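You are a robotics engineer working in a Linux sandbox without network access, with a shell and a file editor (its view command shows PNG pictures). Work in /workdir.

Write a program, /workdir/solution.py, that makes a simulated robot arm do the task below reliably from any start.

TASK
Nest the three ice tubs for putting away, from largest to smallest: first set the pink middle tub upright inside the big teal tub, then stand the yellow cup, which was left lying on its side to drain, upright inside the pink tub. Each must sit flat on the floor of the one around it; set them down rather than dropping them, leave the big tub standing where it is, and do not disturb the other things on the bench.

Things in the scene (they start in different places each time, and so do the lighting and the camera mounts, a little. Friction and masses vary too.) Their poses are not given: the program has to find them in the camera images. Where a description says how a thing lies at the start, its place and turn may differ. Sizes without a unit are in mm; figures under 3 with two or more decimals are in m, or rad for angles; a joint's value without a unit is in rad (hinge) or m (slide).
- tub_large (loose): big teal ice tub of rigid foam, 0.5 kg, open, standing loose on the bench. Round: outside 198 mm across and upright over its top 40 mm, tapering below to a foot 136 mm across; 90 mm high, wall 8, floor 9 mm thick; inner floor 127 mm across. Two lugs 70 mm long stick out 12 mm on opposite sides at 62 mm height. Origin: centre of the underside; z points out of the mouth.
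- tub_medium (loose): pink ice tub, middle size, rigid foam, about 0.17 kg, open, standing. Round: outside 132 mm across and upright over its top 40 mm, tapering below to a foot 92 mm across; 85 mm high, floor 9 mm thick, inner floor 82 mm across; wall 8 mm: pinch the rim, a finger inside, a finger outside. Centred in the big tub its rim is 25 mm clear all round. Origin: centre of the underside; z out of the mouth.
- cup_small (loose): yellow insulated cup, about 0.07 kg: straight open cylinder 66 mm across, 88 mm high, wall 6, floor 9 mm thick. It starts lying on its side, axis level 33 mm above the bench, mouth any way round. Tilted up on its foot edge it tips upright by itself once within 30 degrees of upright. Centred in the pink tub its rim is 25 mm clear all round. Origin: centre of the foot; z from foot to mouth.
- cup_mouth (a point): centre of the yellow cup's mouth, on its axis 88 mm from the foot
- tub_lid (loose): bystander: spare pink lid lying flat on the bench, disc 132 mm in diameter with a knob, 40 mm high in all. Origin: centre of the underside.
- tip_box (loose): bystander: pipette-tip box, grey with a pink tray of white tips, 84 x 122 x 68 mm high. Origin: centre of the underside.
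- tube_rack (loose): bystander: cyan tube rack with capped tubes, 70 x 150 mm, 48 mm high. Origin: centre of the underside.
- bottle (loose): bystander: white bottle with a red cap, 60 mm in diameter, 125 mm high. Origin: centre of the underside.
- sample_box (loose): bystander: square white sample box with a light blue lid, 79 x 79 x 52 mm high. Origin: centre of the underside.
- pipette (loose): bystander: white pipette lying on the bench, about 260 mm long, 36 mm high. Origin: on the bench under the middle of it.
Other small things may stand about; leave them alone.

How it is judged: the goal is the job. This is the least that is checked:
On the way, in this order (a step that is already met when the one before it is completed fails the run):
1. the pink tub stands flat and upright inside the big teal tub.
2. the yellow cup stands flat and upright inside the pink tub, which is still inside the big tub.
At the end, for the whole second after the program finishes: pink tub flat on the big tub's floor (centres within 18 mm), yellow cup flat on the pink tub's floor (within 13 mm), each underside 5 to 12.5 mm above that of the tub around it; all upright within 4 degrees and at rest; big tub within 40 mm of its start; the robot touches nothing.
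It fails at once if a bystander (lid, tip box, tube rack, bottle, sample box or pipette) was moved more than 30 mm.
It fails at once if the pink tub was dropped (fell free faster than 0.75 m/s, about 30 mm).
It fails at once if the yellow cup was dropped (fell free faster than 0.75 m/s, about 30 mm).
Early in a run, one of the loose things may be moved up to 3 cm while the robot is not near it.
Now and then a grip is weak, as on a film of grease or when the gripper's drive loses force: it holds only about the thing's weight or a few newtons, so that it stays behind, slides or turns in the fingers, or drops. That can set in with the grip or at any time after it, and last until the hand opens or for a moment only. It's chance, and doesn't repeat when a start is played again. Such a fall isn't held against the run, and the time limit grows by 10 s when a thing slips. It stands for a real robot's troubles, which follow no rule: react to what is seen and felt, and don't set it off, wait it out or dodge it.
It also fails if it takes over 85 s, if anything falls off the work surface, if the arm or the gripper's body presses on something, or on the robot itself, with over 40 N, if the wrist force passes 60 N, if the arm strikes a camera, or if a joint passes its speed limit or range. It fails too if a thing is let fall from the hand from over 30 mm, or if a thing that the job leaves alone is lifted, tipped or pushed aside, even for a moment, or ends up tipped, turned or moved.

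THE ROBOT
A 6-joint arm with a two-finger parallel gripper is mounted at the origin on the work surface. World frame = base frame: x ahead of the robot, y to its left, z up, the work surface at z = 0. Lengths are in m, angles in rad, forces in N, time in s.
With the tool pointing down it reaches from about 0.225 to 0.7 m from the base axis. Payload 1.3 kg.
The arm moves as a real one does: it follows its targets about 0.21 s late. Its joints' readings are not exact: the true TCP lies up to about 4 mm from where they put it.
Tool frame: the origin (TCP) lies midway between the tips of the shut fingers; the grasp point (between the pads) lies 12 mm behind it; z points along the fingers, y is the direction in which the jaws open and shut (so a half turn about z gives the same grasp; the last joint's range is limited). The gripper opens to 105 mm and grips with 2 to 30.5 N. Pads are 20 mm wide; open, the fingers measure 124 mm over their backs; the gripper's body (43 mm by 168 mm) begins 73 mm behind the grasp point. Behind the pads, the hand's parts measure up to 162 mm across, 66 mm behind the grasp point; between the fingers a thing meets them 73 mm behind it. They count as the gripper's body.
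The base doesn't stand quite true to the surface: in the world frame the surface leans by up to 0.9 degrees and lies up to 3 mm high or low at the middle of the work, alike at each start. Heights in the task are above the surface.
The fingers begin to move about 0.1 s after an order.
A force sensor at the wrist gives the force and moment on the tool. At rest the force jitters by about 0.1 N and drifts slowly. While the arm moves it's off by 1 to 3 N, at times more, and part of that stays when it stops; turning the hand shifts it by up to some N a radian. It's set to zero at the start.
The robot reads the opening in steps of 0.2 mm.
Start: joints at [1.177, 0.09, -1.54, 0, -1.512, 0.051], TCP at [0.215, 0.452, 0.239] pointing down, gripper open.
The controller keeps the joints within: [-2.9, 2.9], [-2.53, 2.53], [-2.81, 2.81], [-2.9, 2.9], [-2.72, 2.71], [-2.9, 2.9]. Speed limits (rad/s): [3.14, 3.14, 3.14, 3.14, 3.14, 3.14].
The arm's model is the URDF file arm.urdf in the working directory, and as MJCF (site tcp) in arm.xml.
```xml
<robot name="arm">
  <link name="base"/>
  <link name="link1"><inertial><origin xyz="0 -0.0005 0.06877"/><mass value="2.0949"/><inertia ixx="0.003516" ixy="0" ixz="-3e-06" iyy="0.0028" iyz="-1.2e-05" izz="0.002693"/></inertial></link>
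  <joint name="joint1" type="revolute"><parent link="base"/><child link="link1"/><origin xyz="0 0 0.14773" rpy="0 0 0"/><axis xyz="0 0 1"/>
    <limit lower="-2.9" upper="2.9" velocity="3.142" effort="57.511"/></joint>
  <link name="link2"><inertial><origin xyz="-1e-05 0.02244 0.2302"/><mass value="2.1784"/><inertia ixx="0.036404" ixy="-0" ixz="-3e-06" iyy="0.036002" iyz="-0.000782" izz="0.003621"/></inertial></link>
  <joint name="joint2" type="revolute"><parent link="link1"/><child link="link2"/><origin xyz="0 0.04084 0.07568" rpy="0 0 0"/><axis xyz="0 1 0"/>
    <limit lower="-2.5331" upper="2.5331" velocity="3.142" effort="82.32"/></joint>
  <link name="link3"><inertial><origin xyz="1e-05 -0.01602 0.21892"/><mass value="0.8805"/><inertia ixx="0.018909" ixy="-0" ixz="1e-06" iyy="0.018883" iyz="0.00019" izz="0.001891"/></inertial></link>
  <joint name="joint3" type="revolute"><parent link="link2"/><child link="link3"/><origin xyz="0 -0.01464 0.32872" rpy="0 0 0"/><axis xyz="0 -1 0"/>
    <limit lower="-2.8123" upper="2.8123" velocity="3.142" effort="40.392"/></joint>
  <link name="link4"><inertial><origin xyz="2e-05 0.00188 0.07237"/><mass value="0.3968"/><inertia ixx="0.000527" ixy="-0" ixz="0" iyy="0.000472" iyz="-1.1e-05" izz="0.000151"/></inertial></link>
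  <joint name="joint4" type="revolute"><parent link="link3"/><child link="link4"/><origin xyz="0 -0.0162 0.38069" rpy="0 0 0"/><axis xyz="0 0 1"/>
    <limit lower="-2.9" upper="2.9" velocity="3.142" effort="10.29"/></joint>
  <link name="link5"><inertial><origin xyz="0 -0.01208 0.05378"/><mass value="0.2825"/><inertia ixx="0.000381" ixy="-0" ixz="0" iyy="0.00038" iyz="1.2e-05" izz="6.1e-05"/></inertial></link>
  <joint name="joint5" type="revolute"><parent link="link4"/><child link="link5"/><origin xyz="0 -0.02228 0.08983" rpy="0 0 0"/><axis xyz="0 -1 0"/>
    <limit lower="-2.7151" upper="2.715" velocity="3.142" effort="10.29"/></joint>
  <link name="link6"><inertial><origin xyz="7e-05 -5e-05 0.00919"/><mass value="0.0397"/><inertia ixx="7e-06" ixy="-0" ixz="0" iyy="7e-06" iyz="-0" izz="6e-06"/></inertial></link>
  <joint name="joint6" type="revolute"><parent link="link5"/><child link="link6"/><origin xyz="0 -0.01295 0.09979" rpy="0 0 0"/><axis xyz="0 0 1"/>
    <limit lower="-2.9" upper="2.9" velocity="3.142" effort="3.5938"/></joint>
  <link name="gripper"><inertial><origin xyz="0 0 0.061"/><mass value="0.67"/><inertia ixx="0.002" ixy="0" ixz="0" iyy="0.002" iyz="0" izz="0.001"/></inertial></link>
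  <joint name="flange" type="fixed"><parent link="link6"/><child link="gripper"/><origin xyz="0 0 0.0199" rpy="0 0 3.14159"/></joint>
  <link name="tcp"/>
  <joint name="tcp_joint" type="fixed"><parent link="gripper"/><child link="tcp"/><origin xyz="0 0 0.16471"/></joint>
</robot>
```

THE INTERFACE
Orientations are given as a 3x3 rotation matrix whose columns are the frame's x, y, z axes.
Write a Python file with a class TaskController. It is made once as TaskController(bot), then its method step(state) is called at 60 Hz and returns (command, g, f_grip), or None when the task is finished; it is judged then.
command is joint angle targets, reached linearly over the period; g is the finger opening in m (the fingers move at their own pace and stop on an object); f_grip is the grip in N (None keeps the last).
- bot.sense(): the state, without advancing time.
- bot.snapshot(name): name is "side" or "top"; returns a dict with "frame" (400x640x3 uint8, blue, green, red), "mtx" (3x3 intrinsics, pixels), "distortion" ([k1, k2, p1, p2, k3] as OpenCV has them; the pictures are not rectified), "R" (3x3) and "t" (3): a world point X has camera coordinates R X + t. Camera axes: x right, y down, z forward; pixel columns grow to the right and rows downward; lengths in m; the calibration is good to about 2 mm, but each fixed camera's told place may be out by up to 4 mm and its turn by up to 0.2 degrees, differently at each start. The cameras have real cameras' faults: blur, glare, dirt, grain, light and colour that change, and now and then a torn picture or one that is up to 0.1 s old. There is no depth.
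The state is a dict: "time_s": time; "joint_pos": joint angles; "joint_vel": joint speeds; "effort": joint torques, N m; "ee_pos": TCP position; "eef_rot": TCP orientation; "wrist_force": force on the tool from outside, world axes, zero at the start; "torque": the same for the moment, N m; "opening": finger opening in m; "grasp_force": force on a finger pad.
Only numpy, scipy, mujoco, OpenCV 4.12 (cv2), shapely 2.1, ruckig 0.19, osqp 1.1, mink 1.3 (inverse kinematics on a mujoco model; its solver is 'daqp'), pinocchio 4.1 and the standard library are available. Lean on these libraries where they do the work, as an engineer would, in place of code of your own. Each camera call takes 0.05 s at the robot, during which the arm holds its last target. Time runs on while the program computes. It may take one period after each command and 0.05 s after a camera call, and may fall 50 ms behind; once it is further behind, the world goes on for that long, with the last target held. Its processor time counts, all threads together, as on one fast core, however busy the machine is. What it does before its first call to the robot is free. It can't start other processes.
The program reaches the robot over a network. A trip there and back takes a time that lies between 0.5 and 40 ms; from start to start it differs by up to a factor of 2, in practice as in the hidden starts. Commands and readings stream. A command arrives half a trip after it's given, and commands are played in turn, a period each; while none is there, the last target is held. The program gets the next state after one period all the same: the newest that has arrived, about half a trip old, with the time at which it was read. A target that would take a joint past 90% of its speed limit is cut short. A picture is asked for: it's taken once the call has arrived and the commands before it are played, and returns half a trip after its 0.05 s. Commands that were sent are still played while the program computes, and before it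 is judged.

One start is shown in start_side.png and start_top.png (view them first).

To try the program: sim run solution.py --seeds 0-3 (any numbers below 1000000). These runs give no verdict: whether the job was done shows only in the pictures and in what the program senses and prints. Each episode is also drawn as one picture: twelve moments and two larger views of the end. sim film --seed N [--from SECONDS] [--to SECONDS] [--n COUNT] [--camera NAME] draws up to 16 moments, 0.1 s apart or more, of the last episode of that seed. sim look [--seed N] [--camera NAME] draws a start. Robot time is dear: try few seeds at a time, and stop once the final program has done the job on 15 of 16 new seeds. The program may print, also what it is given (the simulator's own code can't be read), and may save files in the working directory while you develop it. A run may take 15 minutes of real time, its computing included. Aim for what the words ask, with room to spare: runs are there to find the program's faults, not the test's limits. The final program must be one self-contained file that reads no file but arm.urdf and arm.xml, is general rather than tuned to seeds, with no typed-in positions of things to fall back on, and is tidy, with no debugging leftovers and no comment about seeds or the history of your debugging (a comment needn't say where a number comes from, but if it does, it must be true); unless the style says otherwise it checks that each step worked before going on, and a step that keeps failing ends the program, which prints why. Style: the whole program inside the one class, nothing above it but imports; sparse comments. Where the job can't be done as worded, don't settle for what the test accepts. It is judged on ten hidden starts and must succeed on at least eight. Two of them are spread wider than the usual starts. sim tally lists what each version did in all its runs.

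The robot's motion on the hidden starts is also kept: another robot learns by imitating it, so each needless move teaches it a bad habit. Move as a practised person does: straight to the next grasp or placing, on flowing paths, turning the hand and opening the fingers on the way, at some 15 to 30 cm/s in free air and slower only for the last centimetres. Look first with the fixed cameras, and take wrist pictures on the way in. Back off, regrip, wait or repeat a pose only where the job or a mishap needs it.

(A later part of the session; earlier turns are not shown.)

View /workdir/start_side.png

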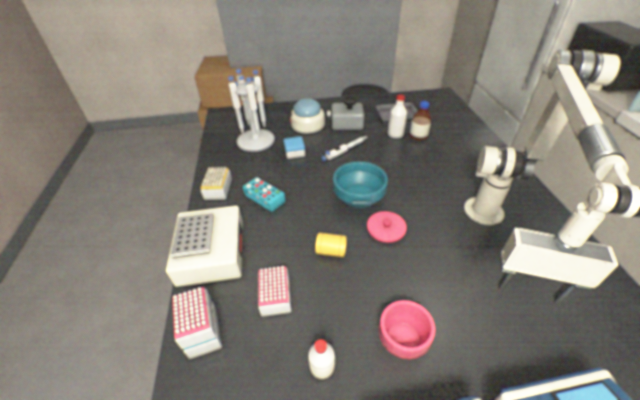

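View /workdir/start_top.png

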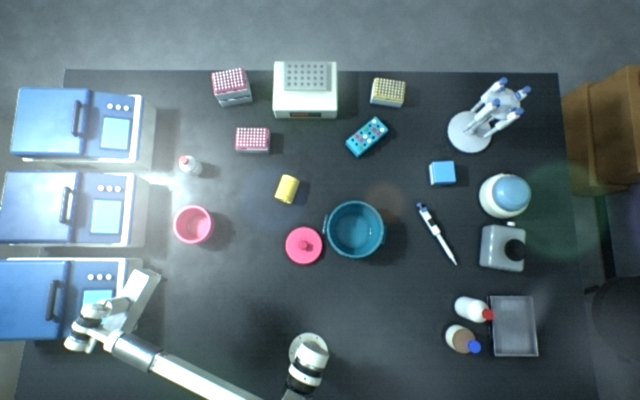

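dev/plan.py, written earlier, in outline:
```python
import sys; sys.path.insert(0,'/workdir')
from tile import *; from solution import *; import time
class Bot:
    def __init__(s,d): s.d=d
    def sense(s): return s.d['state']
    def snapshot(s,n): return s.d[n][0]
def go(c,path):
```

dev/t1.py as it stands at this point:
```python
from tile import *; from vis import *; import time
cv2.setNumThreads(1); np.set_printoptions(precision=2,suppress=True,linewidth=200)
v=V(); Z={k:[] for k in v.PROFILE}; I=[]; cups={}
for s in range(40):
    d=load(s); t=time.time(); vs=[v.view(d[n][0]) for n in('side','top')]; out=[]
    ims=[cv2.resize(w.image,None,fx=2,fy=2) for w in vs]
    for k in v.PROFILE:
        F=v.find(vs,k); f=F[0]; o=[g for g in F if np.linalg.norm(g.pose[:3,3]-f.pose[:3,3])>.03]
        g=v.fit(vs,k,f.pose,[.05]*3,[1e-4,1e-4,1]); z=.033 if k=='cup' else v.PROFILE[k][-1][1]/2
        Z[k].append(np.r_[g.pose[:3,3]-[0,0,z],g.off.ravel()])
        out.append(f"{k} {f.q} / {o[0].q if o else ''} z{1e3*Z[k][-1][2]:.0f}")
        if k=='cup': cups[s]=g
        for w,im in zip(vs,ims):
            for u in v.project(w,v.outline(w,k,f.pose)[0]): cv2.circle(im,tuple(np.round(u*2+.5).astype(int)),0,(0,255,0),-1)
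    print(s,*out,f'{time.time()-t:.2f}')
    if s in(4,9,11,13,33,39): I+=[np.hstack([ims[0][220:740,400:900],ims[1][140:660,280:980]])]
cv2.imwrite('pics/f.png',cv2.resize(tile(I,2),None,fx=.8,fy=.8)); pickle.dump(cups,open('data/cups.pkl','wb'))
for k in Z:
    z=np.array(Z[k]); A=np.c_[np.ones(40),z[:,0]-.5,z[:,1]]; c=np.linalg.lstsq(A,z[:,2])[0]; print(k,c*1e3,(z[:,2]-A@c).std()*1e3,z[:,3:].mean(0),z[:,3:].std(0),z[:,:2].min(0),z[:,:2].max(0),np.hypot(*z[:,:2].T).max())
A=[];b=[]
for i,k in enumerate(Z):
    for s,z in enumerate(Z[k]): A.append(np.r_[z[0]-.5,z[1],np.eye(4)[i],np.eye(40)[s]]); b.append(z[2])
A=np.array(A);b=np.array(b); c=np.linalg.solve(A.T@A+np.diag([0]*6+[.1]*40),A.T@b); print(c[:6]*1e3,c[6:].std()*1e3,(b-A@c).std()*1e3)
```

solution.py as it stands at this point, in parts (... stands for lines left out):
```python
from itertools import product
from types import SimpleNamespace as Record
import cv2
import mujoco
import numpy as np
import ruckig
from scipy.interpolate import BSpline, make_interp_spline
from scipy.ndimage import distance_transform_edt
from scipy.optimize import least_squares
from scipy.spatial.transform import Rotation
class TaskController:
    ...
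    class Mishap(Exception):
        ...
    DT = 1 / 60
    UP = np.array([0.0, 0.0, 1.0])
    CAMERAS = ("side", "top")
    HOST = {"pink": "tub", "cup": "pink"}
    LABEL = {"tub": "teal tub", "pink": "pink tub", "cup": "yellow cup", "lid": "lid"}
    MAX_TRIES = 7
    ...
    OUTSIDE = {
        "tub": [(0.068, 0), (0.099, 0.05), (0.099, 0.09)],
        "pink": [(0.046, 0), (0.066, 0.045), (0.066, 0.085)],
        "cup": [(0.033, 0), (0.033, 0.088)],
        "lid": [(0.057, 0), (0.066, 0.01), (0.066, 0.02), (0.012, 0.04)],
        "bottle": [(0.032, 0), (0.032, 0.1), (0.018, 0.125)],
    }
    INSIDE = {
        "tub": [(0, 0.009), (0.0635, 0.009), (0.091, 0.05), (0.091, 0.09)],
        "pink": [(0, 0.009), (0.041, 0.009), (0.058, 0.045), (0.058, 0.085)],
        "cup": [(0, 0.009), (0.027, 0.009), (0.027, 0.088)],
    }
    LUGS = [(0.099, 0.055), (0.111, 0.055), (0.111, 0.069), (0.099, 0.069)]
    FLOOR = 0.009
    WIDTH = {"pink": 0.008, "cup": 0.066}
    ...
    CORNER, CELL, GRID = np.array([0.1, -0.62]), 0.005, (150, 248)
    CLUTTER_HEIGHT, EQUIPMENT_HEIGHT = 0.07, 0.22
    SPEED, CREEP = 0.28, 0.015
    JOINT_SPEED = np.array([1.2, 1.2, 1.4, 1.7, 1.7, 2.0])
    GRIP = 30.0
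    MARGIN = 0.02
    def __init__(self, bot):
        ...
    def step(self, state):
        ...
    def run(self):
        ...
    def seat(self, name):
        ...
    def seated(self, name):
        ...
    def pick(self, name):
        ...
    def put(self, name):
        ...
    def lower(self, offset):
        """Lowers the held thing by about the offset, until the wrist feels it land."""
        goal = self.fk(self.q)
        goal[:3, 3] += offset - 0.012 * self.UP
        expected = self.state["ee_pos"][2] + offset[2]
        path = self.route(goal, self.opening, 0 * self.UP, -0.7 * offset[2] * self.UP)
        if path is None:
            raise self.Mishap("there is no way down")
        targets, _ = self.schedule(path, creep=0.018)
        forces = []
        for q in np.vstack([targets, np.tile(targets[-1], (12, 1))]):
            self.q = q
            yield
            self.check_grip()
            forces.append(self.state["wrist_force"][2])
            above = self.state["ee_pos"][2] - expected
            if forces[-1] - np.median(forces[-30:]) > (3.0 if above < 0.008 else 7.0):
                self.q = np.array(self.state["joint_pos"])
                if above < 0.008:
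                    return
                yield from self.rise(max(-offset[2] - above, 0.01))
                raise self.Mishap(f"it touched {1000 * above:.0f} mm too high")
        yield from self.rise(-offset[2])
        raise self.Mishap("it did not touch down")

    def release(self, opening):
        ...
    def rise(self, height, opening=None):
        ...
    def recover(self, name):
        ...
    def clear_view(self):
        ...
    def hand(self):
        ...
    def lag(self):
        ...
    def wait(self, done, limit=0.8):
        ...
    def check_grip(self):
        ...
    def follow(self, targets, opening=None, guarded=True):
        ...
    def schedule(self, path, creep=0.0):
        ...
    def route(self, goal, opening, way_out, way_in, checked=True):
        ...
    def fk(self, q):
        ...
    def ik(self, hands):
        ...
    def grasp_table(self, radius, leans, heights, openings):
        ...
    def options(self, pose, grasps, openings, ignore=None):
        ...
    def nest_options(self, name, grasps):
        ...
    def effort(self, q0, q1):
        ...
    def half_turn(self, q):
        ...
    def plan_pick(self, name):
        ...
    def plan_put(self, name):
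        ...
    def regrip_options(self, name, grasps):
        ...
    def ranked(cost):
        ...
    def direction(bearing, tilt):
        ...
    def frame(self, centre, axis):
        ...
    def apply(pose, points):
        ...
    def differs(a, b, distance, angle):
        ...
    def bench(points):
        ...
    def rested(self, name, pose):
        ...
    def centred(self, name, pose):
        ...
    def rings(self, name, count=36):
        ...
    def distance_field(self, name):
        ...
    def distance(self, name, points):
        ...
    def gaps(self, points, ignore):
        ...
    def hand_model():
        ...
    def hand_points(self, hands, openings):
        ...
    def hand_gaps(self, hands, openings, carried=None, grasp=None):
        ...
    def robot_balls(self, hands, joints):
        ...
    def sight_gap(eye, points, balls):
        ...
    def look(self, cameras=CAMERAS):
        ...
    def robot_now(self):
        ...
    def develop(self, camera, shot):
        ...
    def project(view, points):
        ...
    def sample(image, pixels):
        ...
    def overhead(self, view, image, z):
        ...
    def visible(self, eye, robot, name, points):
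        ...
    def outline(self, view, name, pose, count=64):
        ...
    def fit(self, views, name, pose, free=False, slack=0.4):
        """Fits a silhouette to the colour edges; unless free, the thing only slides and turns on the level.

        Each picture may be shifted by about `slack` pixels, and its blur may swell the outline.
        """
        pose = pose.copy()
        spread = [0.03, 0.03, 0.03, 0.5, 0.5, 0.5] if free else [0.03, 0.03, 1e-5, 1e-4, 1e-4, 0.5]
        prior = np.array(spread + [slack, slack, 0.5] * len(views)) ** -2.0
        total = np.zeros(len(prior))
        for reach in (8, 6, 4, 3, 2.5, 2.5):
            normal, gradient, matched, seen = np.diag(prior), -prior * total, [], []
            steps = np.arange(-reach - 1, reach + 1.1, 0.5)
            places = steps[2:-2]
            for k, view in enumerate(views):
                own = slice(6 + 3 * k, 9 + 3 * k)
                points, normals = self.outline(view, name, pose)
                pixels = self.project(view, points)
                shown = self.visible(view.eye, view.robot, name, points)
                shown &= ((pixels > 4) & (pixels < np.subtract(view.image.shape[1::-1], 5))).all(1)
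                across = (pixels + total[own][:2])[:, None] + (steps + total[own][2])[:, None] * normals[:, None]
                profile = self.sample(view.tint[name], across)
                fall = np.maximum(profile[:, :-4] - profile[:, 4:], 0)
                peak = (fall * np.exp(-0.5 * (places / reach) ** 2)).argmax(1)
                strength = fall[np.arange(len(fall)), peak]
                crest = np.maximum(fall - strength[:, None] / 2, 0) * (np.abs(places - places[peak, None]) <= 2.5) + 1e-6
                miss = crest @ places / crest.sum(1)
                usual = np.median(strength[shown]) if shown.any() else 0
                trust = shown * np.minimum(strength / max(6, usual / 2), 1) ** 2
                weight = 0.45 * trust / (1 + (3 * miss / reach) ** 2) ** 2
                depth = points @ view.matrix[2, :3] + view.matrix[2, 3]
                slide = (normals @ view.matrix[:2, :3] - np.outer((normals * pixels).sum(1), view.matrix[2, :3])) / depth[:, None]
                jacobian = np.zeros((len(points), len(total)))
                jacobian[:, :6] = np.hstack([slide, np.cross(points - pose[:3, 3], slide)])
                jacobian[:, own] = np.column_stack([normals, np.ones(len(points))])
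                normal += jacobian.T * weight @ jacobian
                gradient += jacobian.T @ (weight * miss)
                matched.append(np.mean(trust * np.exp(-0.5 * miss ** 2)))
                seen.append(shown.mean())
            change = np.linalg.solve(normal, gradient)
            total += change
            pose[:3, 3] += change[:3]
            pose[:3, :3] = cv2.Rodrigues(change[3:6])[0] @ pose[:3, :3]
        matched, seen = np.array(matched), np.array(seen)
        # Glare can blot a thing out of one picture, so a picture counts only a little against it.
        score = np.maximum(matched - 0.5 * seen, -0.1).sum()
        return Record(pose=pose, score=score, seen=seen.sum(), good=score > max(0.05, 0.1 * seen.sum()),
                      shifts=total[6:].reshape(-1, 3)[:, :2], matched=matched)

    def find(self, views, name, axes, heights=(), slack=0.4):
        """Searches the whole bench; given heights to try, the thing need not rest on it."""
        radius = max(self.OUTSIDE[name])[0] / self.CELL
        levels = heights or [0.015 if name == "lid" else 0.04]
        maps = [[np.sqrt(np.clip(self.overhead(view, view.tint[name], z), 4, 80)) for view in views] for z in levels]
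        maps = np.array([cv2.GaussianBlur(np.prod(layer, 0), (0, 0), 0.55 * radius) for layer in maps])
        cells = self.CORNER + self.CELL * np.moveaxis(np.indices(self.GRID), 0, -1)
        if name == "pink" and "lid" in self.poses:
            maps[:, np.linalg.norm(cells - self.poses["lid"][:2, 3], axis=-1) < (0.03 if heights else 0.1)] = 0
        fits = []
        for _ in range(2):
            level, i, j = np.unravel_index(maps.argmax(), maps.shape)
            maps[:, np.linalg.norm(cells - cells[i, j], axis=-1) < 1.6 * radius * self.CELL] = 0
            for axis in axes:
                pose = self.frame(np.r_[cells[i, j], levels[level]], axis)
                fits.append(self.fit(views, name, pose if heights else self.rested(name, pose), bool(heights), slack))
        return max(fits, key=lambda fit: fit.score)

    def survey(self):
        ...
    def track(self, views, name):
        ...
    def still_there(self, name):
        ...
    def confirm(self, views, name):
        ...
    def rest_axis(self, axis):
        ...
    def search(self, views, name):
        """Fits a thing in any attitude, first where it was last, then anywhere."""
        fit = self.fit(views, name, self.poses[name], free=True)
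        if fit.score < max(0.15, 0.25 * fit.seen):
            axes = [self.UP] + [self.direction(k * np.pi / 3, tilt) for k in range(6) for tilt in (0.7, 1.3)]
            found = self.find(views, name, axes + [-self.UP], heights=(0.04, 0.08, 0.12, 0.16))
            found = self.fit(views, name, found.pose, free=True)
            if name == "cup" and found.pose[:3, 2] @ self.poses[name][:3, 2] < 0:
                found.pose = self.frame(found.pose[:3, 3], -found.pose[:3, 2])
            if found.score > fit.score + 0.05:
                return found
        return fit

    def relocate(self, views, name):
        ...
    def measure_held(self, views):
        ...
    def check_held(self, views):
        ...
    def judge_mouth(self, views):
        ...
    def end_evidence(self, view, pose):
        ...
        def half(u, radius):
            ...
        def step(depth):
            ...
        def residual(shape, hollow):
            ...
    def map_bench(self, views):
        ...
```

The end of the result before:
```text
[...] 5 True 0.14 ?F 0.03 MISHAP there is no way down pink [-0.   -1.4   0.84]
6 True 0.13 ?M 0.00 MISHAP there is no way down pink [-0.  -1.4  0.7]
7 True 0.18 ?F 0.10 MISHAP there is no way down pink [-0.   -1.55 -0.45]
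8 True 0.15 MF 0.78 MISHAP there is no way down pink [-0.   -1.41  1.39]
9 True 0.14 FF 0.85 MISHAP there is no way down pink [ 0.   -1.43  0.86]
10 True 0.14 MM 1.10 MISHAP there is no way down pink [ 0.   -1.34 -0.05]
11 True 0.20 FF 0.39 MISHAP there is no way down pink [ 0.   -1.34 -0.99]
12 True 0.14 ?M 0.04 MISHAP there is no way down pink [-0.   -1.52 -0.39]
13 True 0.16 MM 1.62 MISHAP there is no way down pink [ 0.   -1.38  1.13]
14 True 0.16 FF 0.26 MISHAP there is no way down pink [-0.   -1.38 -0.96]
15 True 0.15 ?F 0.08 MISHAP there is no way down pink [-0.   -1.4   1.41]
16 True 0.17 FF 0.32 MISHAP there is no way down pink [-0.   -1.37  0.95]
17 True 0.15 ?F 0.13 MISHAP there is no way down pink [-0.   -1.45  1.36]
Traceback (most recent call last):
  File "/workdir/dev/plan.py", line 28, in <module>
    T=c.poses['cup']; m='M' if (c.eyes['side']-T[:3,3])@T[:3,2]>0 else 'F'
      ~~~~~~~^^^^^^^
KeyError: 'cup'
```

```bash
cd /workdir; sed -i 's/0 \* self.UP, -0.7 \* offset\[2\] \* self.UP)/0 * self.UP, -0.8 * offset[2] * self.UP, checked=False)/' solution.py
cat > /tmp/a.py <<'E'
import sys; sys.path.insert(0,'dev')
from plan import *
d=load(18); c=TaskController(Bot(d)); f0=c.fit
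def f(*a):
    r=f0(*a); print(a[1],a[2][:3,3],r.pose[:3,3],r.score,r.matched); return r
c.fit=f; c.survey()
cv2.imwrite('pics/f.png',tile([d['side'][0]['frame'],d['top'][0]['frame'],load(26)['side'][0]['frame'],load(26)['side'][1]['frame']],2))
E
python /tmp/a.py
```

View /workdir/pics/f.png

```text
tub [0.58 0.05 0.05] [0.57 0.06 0.05] 0.5295001793843024 [0.72 0.81]
tub [ 0.74 -0.11  0.05] [ 0.74 -0.11  0.05] -0.2 [0.07 0.16]
lid [ 0.58 -0.22  0.02] [ 0.59 -0.21  0.02] 0.12964696446886137 [0.55 0.58]
lid [0.39 0.05 0.02] [0.39 0.04 0.02] 0.8213138240701026 [0.84 0.91]
pink [ 0.58 -0.21  0.04] [ 0.58 -0.21  0.04] 0.3577314004200881 [0.8  0.56]
pink [ 0.61 -0.31  0.05] [ 0.61 -0.3   0.05] -0.2 [0.25 0.09]
cup [0.59 0.37 0.03] [0.59 0.37 0.03] -0.2 [0.27 0.27]
cup [0.59 0.37 0.03] [0.59 0.37 0.03] -0.19905619791241283 [0.4  0.38]
cup [0.59 0.37 0.03] [0.58 0.38 0.03] -0.2 [0.36 0.27]
cup [0.59 0.37 0.03] [0.58 0.37 0.03] -0.2 [0.31 0.39]
cup [0.58 0.42 0.03] [0.58 0.41 0.03] -0.2 [0.13 0.32]
cup [0.58 0.42 0.03] [0.58 0.41 0.03] -0.2 [0.3  0.31]
cup [0.58 0.42 0.03] [0.57 0.41 0.03] -0.2 [0.29 0.18]
cup [0.58 0.42 0.03] [0.58 0.41 0.03] -0.2 [0.19 0.31]
```

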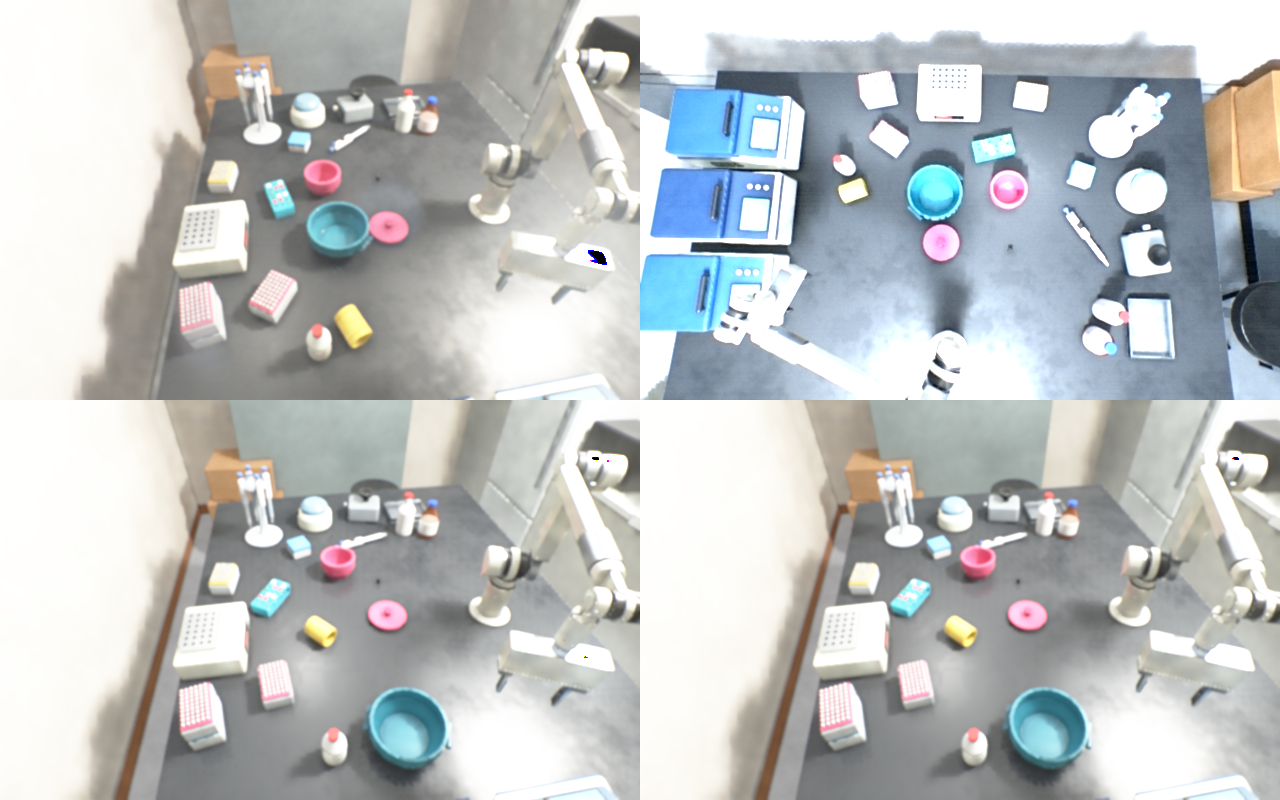

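```bash
cd /workdir; python - <<'E'
s=open('solution.py').read()
s=s.replace("""        maps = [[np.sqrt(np.clip(self.overhead(view, view.tint[name], z), 4, 80)) for view in views] for z in levels]
        maps = np.array([cv2.GaussianBlur(np.prod(layer, 0), (0, 0), 0.55 * radius) for layer in maps])
""","""        maps = np.sqrt(np.clip([[self.overhead(view, view.tint[name], z) for z in levels] for view in views], 0, 80) + 10)
        maps = np.array([cv2.GaussianBlur(layer, (0, 0), 0.7 * radius) for layer in maps.sum(0)])
""")
s=s.replace("""        return max(fits, key=lambda fit: fit.score)

    def survey""","""        best = sorted(fits, key=lambda fit: fit.score + 0.1 * fit.matched)[-2:]
        return max((self.fit(views, name, fit.pose, bool(heights), slack) for fit in best), key=lambda fit: fit.score)

    def survey""")
s=s.replace("matched=matched)","matched=matched.sum())")
s=s.replace("            found = self.fit(views, name, found.pose, free=True)\n","")
s=s.replace("(3 * miss / reach) ** 2","(2 * miss / reach) ** 2").replace("(8, 6, 4, 3, 2.5, 2.5)","(9, 6, 4, 3, 2.5, 2.5)")
open('solution.py','w').write(s)
E
OMP_NUM_THREADS=1 python dev/plan.py
```

```text
0 True 0.19 MM 0.30 | pink 2.0s/z0.24 op0.05 lean0 gap130 3.1s/z0.19  cpu0.02,0.01 gap15 | cup 2.1s/z0.14 op0.096 lean45 gap61 2.1s/z0.21  cpu0.02,0.01 gap13 [ 0.96 -0.81  1.53]
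1 True 0.18 MM 0.56 | pink 3.3s/z0.24 op0.05 lean0 gap37 2.9s/z0.18  cpu0.02,0.01 gap15 | cup 2.7s/z0.14 op0.096 lean45 gap59 2.5s/z0.20  cpu0.02,0.01 gap13 [ 0.71 -1.65 -2.07]
2 True 0.20 FF 1.30 | pink 2.3s/z0.24 op0.05 lean0 gap135 2.2s/z0.18  cpu0.02,0.01 gap15 | cup 2.0s/z0.14 op0.096 lean67 gap20 2.5s/z0.21  cpu0.01,0.01 gap4 [ 1.17 -1.43 -2.25]
3 True 0.19 MM 1.95 | pink 3.8s/z0.24 op0.05 lean0 gap86 3.3s/z0.18  cpu0.02,0.01 gap15 | cup 1.9s/z0.14 op0.096 lean52 gap18 1.9s/z0.20  cpu0.02,0.01 gap12 [ 0.87 -1.5  -2.04]
4 True 0.19 FF 1.28 | pink 1.8s/z0.24 op0.05 lean0 gap113 1.7s/z0.19  cpu0.02,0.01 gap15 | cup 2.4s/z0.14 op0.096 lean45 gap86 2.3s/z0.21  cpu0.02,0.01 gap13 [ 0.95 -0.72 -1.49]
Traceback (most recent call last):
  File "/workdir/dev/plan.py", line 28, in <module>
    T=c.poses['cup']; m='M' if (c.eyes['side']-T[:3,3])@T[:3,2]>0 else 'F'
      ~~~~~~~^^^^^^^
KeyError: 'cup'
```

```bash
cd /workdir; sed -i 's/d=load(18)/d=load(5)/' /tmp/a.py; python /tmp/a.py
```

```text
tub [ 0.49 -0.29  0.05] [ 0.49 -0.27  0.05] 0.8190634735636446 1.8190634735636446
tub [ 0.61 -0.4   0.05] [ 0.59 -0.39  0.05] -0.2 0.5328908438234978
tub [ 0.59 -0.39  0.05] [ 0.58 -0.39  0.05] -0.2 0.5389821444252885
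tub [ 0.49 -0.27  0.05] [ 0.49 -0.27  0.05] 0.818036519839946 1.818036519839946
lid [0.55 0.07 0.02] [0.55 0.07 0.02] 0.2683134631540167 1.2683134631540167
lid [0.45 0.05 0.02] [0.45 0.05 0.02] -0.2 0.5990753223658188
lid [0.45 0.05 0.02] [0.45 0.05 0.02] -0.2 0.6077527315994491
lid [0.55 0.07 0.02] [0.55 0.07 0.02] 0.26788699739804234 1.2678869973980422
pink [0.45 0.06 0.04] [0.45 0.05 0.04] -0.2 0.49506499212700794
pink [0.35 0.07 0.04] [0.35 0.07 0.04] -0.2 0.3702876480334749
pink [0.35 0.07 0.04] [0.36 0.07 0.04] -0.2 0.364026504451047
pink [0.45 0.05 0.04] [0.45 0.05 0.04] -0.2 0.5095153882814343
```

```bash
cd /workdir; python - <<'E'
s=open('solution.py').read()
s=s.replace("""        maps = np.array([cv2.GaussianBlur(layer, (0, 0), 0.7 * radius) for layer in maps.sum(0)])
""","""        out = np.hypot(*(np.indices((55, 55)) - 27)) / radius
        disc, surround = out < 1, (out > 1.1) & (out < 1.35)
        blob = disc / disc.sum() - 0.5 * surround / surround.sum()
        maps = np.array([cv2.filter2D(layer, -1, blob) for layer in maps.sum(0)])
""")
s=s.replace("        for _ in range(2):\n            level, i, j","        for _ in range(2 if len(axes) > 1 else 4):\n            level, i, j").replace("< 1.6 * radius * self.CELL","< 1.3 * radius * self.CELL")
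s=s.replace("radius = max(self.OUTSIDE[name])[0] / self.CELL","radius = max(self.rings(name)[:, 0].max(), 0.042) / self.CELL")
open('solution.py','w').write(s)
E
OMP_NUM_THREADS=1 python dev/plan.py
```

```text
0 True 0.21 MM 0.30 | pink 2.0s/z0.24 op0.05 lean0 gap130 3.1s/z0.19  cpu0.02,0.01 gap15 | cup 2.1s/z0.14 op0.096 lean45 gap61 2.1s/z0.21  cpu0.02,0.01 gap13 [ 0.96 -0.81  1.53]
1 True 0.22 MM 0.56 | pink 3.3s/z0.24 op0.05 lean0 gap37 2.9s/z0.18  cpu0.02,0.01 gap15 | cup 2.7s/z0.14 op0.096 lean45 gap59 2.5s/z0.20  cpu0.02,0.01 gap13 [ 0.71 -1.65 -2.07]
2 True 0.22 FF 1.30 | pink 2.3s/z0.24 op0.05 lean0 gap135 2.2s/z0.18  cpu0.02,0.01 gap15 | cup 2.0s/z0.14 op0.096 lean67 gap20 2.5s/z0.21  cpu0.01,0.01 gap4 [ 1.17 -1.43 -2.25]
3 True 0.22 MM 1.95 | pink 3.8s/z0.24 op0.05 lean0 gap86 3.3s/z0.18  cpu0.02,0.01 gap15 | cup 1.9s/z0.14 op0.096 lean52 gap18 1.9s/z0.20  cpu0.02,0.01 gap12 [ 0.87 -1.5  -2.04]
4 True 0.22 FF 1.30 | pink 1.8s/z0.24 op0.05 lean0 gap113 1.7s/z0.19  cpu0.02,0.01 gap15 | cup 2.4s/z0.14 op0.096 lean25 gap77 2.3s/z0.20  cpu0.02,0.01 gap14 [ 0.47 -1.13 -1.49]
5 True 0.22 ?F 0.04 | pink 2.6s/z0.24 op0.05 lean0 gap79 2.2s/z0.19  cpu0.02,0.01 gap15 | cup 2.6s/z0.14 op0.096 lean60 gap40 2.6s/z0.21  cpu0.02,0.01 gap8 [-1.69 -0.71 -0.9 ]
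6 True 0.20 ?M 0.00 | pink 2.9s/z0.24 op0.05 lean0 gap103 1.9s/z0.19  cpu0.02,0.01 gap15 | cup 3.3s/z0.14 op0.096 lean60 gap24 3.3s/z0.20  cpu0.02,0.01 gap8 [-0.69 -1.92  2.41]
7 True 0.30 ?F 0.12 | pink 1.8s/z0.24 op0.05 lean0 gap116 3.4s/z0.19  cpu0.02,0.01 gap15 | cup 2.2s/z0.14 op0.096 lean90 gap41 1.2s/z0.10 REGRIP cpu0.01,0.01 gap20 | cup 1.5s/z0.10 op0.096 lean45 gap40 2.2s/z0.21  cpu0.02,0.01 gap13 [ 0.78 -1.47 -1.88]
8 True 0.22 MF 0.77 | pink 3.4s/z0.24 op0.05 lean0 gap135 2.0s/z0.18  cpu0.02,0.01 gap15 | cup 1.9s/z0.14 op0.096 lean60 gap17 2.0s/z0.22  cpu0.02,0.01 gap8 [-1.22 -1.17  2.24]
9 True 0.26 FF 0.97 | pink 1.7s/z0.24 op0.05 lean0 gap69 3.1s/z0.19  cpu0.02,0.01 gap15 | cup 2.0s/z0.14 op0.096 lean45 gap78 2.4s/z0.21  cpu0.02,0.01 gap13 [ 0.88 -1.15 -1.84]
10 True 0.22 MM 1.95 | pink 2.0s/z0.24 op0.05 lean0 gap134 2.7s/z0.18  cpu0.02,0.01 gap15 | cup 2.0s/z0.14 op0.096 lean45 gap16 1.9s/z0.21  cpu0.02,0.01 gap13 [ 0.5  -1.78 -2.48]
11 True 0.23 FF 0.46 | pink 3.7s/z0.24 op0.05 lean0 gap79 2.4s/z0.18  cpu0.02,0.01 gap15 | cup 1.9s/z0.14 op0.096 lean60 gap13 2.0s/z0.21  cpu0.02,0.01 gap8 [-1.06 -1.34 -0.8 ]
12 True 0.22 ?F 0.03 | pink 2.1s/z0.24 op0.05 lean0 gap86 3.2s/z0.19  cpu0.02,0.01 gap15 | cup 2.4s/z0.14 op0.096 lean90 gap30 1.3s/z0.10 REGRIP cpu0.01,0.01 gap20 | cup 1.5s/z0.10 op0.096 lean52 gap37 2.2s/z0.21  cpu0.02,0.01 gap12 [ 0.89 -1.51 -1.96]
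13 True 0.22 MM 1.62 | pink 1.9s/z0.24 op0.05 lean0 gap113 2.3s/z0.19  cpu0.02,0.01 gap15 | cup 2.0s/z0.14 op0.096 lean45 gap45 2.0s/z0.21  cpu0.02,0.01 gap13 [ 0.54 -1.77  0.74]
14 True 0.22 FF 0.23 | pink 3.7s/z0.24 op0.05 lean0 gap77 2.7s/z0.18  cpu0.02,0.01 gap15 | cup 2.0s/z0.14 op0.096 lean45 gap33 2.1s/z0.21  cpu0.02,0.01 gap13 [-1.07 -0.67 -1.48]
15 True 0.23 ?F 0.07 | pink 3.5s/z0.24 op0.05 lean0 gap42 1.8s/z0.19  cpu0.02,0.01 gap15 | cup 1.9s/z0.14 op0.096 lean60 gap96 2.1s/z0.21  cpu0.01,0.01 gap8 [-1.27 -1.12 -0.9 ]
16 True 0.25 FF 0.28 | pink 2.0s/z0.24 op0.05 lean0 gap128 2.7s/z0.18  cpu0.02,0.01 gap15 | cup 1.7s/z0.14 op0.096 lean52 gap19 2.2s/z0.21  cpu0.02,0.01 gap12 [ 0.72 -1.68 -2.3 ]
17 True 0.21 ?F 0.13 | pink 3.9s/z0.24 op0.05 lean0 gap80 2.5s/z0.18  cpu0.02,0.01 gap15 | cup 1.9s/z0.14 op0.096 lean52 gap22 2.2s/z0.21  cpu0.02,0.01 gap12 [ 0.95 -1.32 -2.  ]
18 True 0.22 MM 0.34 | pink 3.3s/z0.24 op0.05 lean0 gap65 1.8s/z0.19  cpu0.02,0.01 gap15 | cup 2.2s/z0.14 op0.096 lean60 gap11 2.2s/z0.21  cpu0.01,0.01 gap8 [ 0.78 -1.92 -2.28]
19 True 0.20 ?F 0.00 | pink 3.8s/z0.24 op0.05 lean0 gap72 3.7s/z0.18  cpu0.02,0.01 gap15 | cup 2.6s/z0.14 op0.096 lean45 gap66 2.4s/z0.20  cpu0.02,0.01 gap13 [ 0.73 -1.6  -2.02]
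20 True 0.22 FF 1.02 | pink 3.3s/z0.24 op0.05 lean0 gap72 2.1s/z0.18  cpu0.02,0.01 gap15 | cup 1.8s/z0.14 op0.096 lean52 gap25 2.2s/z0.21  cpu0.02,0.01 gap12 [ 1.1  -0.99  1.25]
21 True 0.21 FF 0.30 | pink 2.7s/z0.24 op0.05 lean0 gap88 2.6s/z0.18  cpu0.02,0.01 gap15 | cup 3.8s/z0.14 op0.096 lean52 gap17 3.6s/z0.20  cpu0.02,0.01 gap12 [-0.57 -1.87  2.47]
22 True 0.21 FF 0.37 | pink 3.3s/z0.24 op0.05 lean0 gap77 2.4s/z0.18  cpu0.02,0.01 gap15 | cup 3.5s/z0.14 op0.096 lean25 gap147 3.4s/z0.20  cpu0.02,0.01 gap14 [ 0.35 -1.49 -2.28]
23 True 0.23 FF 0.87 | pink 2.1s/z0.24 op0.05 lean0 gap117 1.8s/z0.19  cpu0.02,0.01 gap15 | cup 2.6s/z0.14 op0.096 lean90 gap67 1.1s/z0.10 REGRIP cpu0.01,0.01 gap20 | cup 1.3s/z0.10 op0.096 lean67 gap11 2.5s/z0.21  cpu0.01,0.01 gap4 [-1.16 -1.49 -1.05]
24 True 0.21 MM 1.63 | pink 2.3s/z0.24 op0.05 lean0 gap54 2.1s/z0.19  cpu0.02,0.01 gap15 | cup 1.9s/z0.15 op0.096 lean67 gap2 1.9s/z0.21  cpu0.01,0.01 gap4 [ 1.24 -1.34  1.03]
25 True 0.22 FF 1.06 | pink 1.9s/z0.24 op0.05 lean0 gap174 3.1s/z0.19  cpu0.02,0.01 gap15 | cup 2.2s/z0.14 op0.096 lean45 gap58 2.2s/z0.21  cpu0.02,0.01 gap13 [ 0.9  -0.95 -1.6 ]
26 True 0.21 MM 1.18 | pink 3.5s/z0.24 op0.05 lean0 gap111 3.2s/z0.18  cpu0.02,0.01 gap15 | cup 2.5s/z0.14 op0.096 lean25 gap35 2.3s/z0.20  cpu0.02,0.01 gap14 [-0.21 -0.69  0.46]
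27 True 0.22 FF 1.10 | pink 2.1s/z0.24 op0.05 lean0 gap104 1.8s/z0.19  cpu0.02,0.01 gap15 | cup 2.9s/z0.14 op0.096 lean67 gap16 2.8s/z0.20  cpu0.01,0.01 gap4 [ 1.24 -1.33  1.03]
28 True 0.20 ?M 0.00 | pink 3.2s/z0.24 op0.05 lean0 gap84 2.9s/z0.18  cpu0.02,0.01 gap15 | cup 2.6s/z0.14 op0.096 lean60 gap46 2.4s/z0.20  cpu0.02,0.01 gap8 [ 0.83 -1.9  -2.2 ]
29 True 0.22 MM 1.41 | pink 1.9s/z0.24 op0.05 lean0 gap63 2.1s/z0.19  cpu0.02,0.01 gap15 | cup 2.2s/z0.14 op0.096 lean45 gap90 2.1s/z0.20  cpu0.02,0.01 gap13 [ 0.74 -1.45 -2.12]
30 True 0.23 FF 0.33 | pink 3.1s/z0.24 op0.05 lean0 gap126 1.9s/z0.19  cpu0.02,0.01 gap15 | cup 3.4s/z0.14 op0.096 lean25 gap91 3.4s/z0.20  cpu0.03,0.01 gap14 [ 0.43 -1.33 -1.99]
31 True 0.23 FF 0.08 | pink 2.4s/z0.24 op0.05 lean0 gap109 2.8s/z0.19  cpu0.02,0.01 gap15 | cup 2.3s/z0.14 op0.096 lean90 gap54 1.2s/z0.10 REGRIP cpu0.01,0.01 gap20 | cup 1.5s/z0.10 op0.096 lean45 gap28 2.2s/z0.21  cpu0.02,0.01 gap13 [ 0.83 -1.28 -1.8 ]
32 True 0.23 MM 0.30 | pink 3.7s/z0.24 op0.05 lean0 gap74 2.2s/z0.18  cpu0.02,0.01 gap15 | cup 1.9s/z0.14 op0.096 lean45 gap27 2.0s/z0.21  cpu0.02,0.01 gap13 [ 0.7  -1.55 -2.15]
33 True 0.21 FM 0.00 | pink 2.0s/z0.24 op0.05 lean0 gap105 2.7s/z0.18  cpu0.02,0.01 gap15 | cup 2.2s/z0.14 op0.096 lean45 gap50 2.3s/z0.21  cpu0.02,0.01 gap13 [ 0.64 -1.63  0.88]
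34 True 0.22 MM 0.71 | pink 3.4s/z0.24 op0.05 lean0 gap147 2.3s/z0.18  cpu0.02,0.01 gap15 | cup 1.9s/z0.14 op0.096 lean52 gap63 2.2s/z0.21  cpu0.02,0.01 gap12 [ 0.73 -1.7  -2.27]
35 True 0.23 FF 0.84 | pink 2.6s/z0.24 op0.05 lean0 gap103 2.4s/z0.18  cpu0.02,0.01 gap15 | cup 3.5s/z0.14 op0.096 lean25 gap55 3.2s/z0.20  cpu0.02,0.01 gap14 [ 0.44 -1.42 -1.8 ]
36 True 0.22 MM 1.95 | pink 2.8s/z0.24 op0.05 lean0 gap40 2.0s/z0.19  cpu0.02,0.01 gap15 | cup 2.7s/z0.14 op0.096 lean45 gap47 2.5s/z0.19  cpu0.02,0.01 gap13 [ 0.62 -1.63 -2.3 ]
37 True 0.23 MM 1.87 | pink 1.9s/z0.24 op0.05 lean0 gap64 2.2s/z0.19  cpu0.02,0.01 gap15 | cup 2.4s/z0.14 op0.096 lean45 gap90 2.2s/z0.20  cpu0.02,0.01 gap13 [ 0.82 -1.29  1.36]
38 True 0.22 FF 0.52 | pink 3.6s/z0.24 op0.05 lean0 gap73 2.0s/z0.18  cpu0.02,0.01 gap15 | cup 1.9s/z0.14 op0.096 lean45 gap15 2.1s/z0.21  cpu0.02,0.01 gap13 [ 0.84 -1.18 -1.68]
39 True 0.23 MM 0.66 | pink 2.8s/z0.24 op0.05 lean0 gap49 2.5s/z0.18  cpu0.02,0.01 gap15 | cup 3.5s/z0.14 op0.096 lean45 gap121 3.3s/z0.19  cpu0.02,0.01 gap13 [ 0.94 -0.63 -1.42]
```

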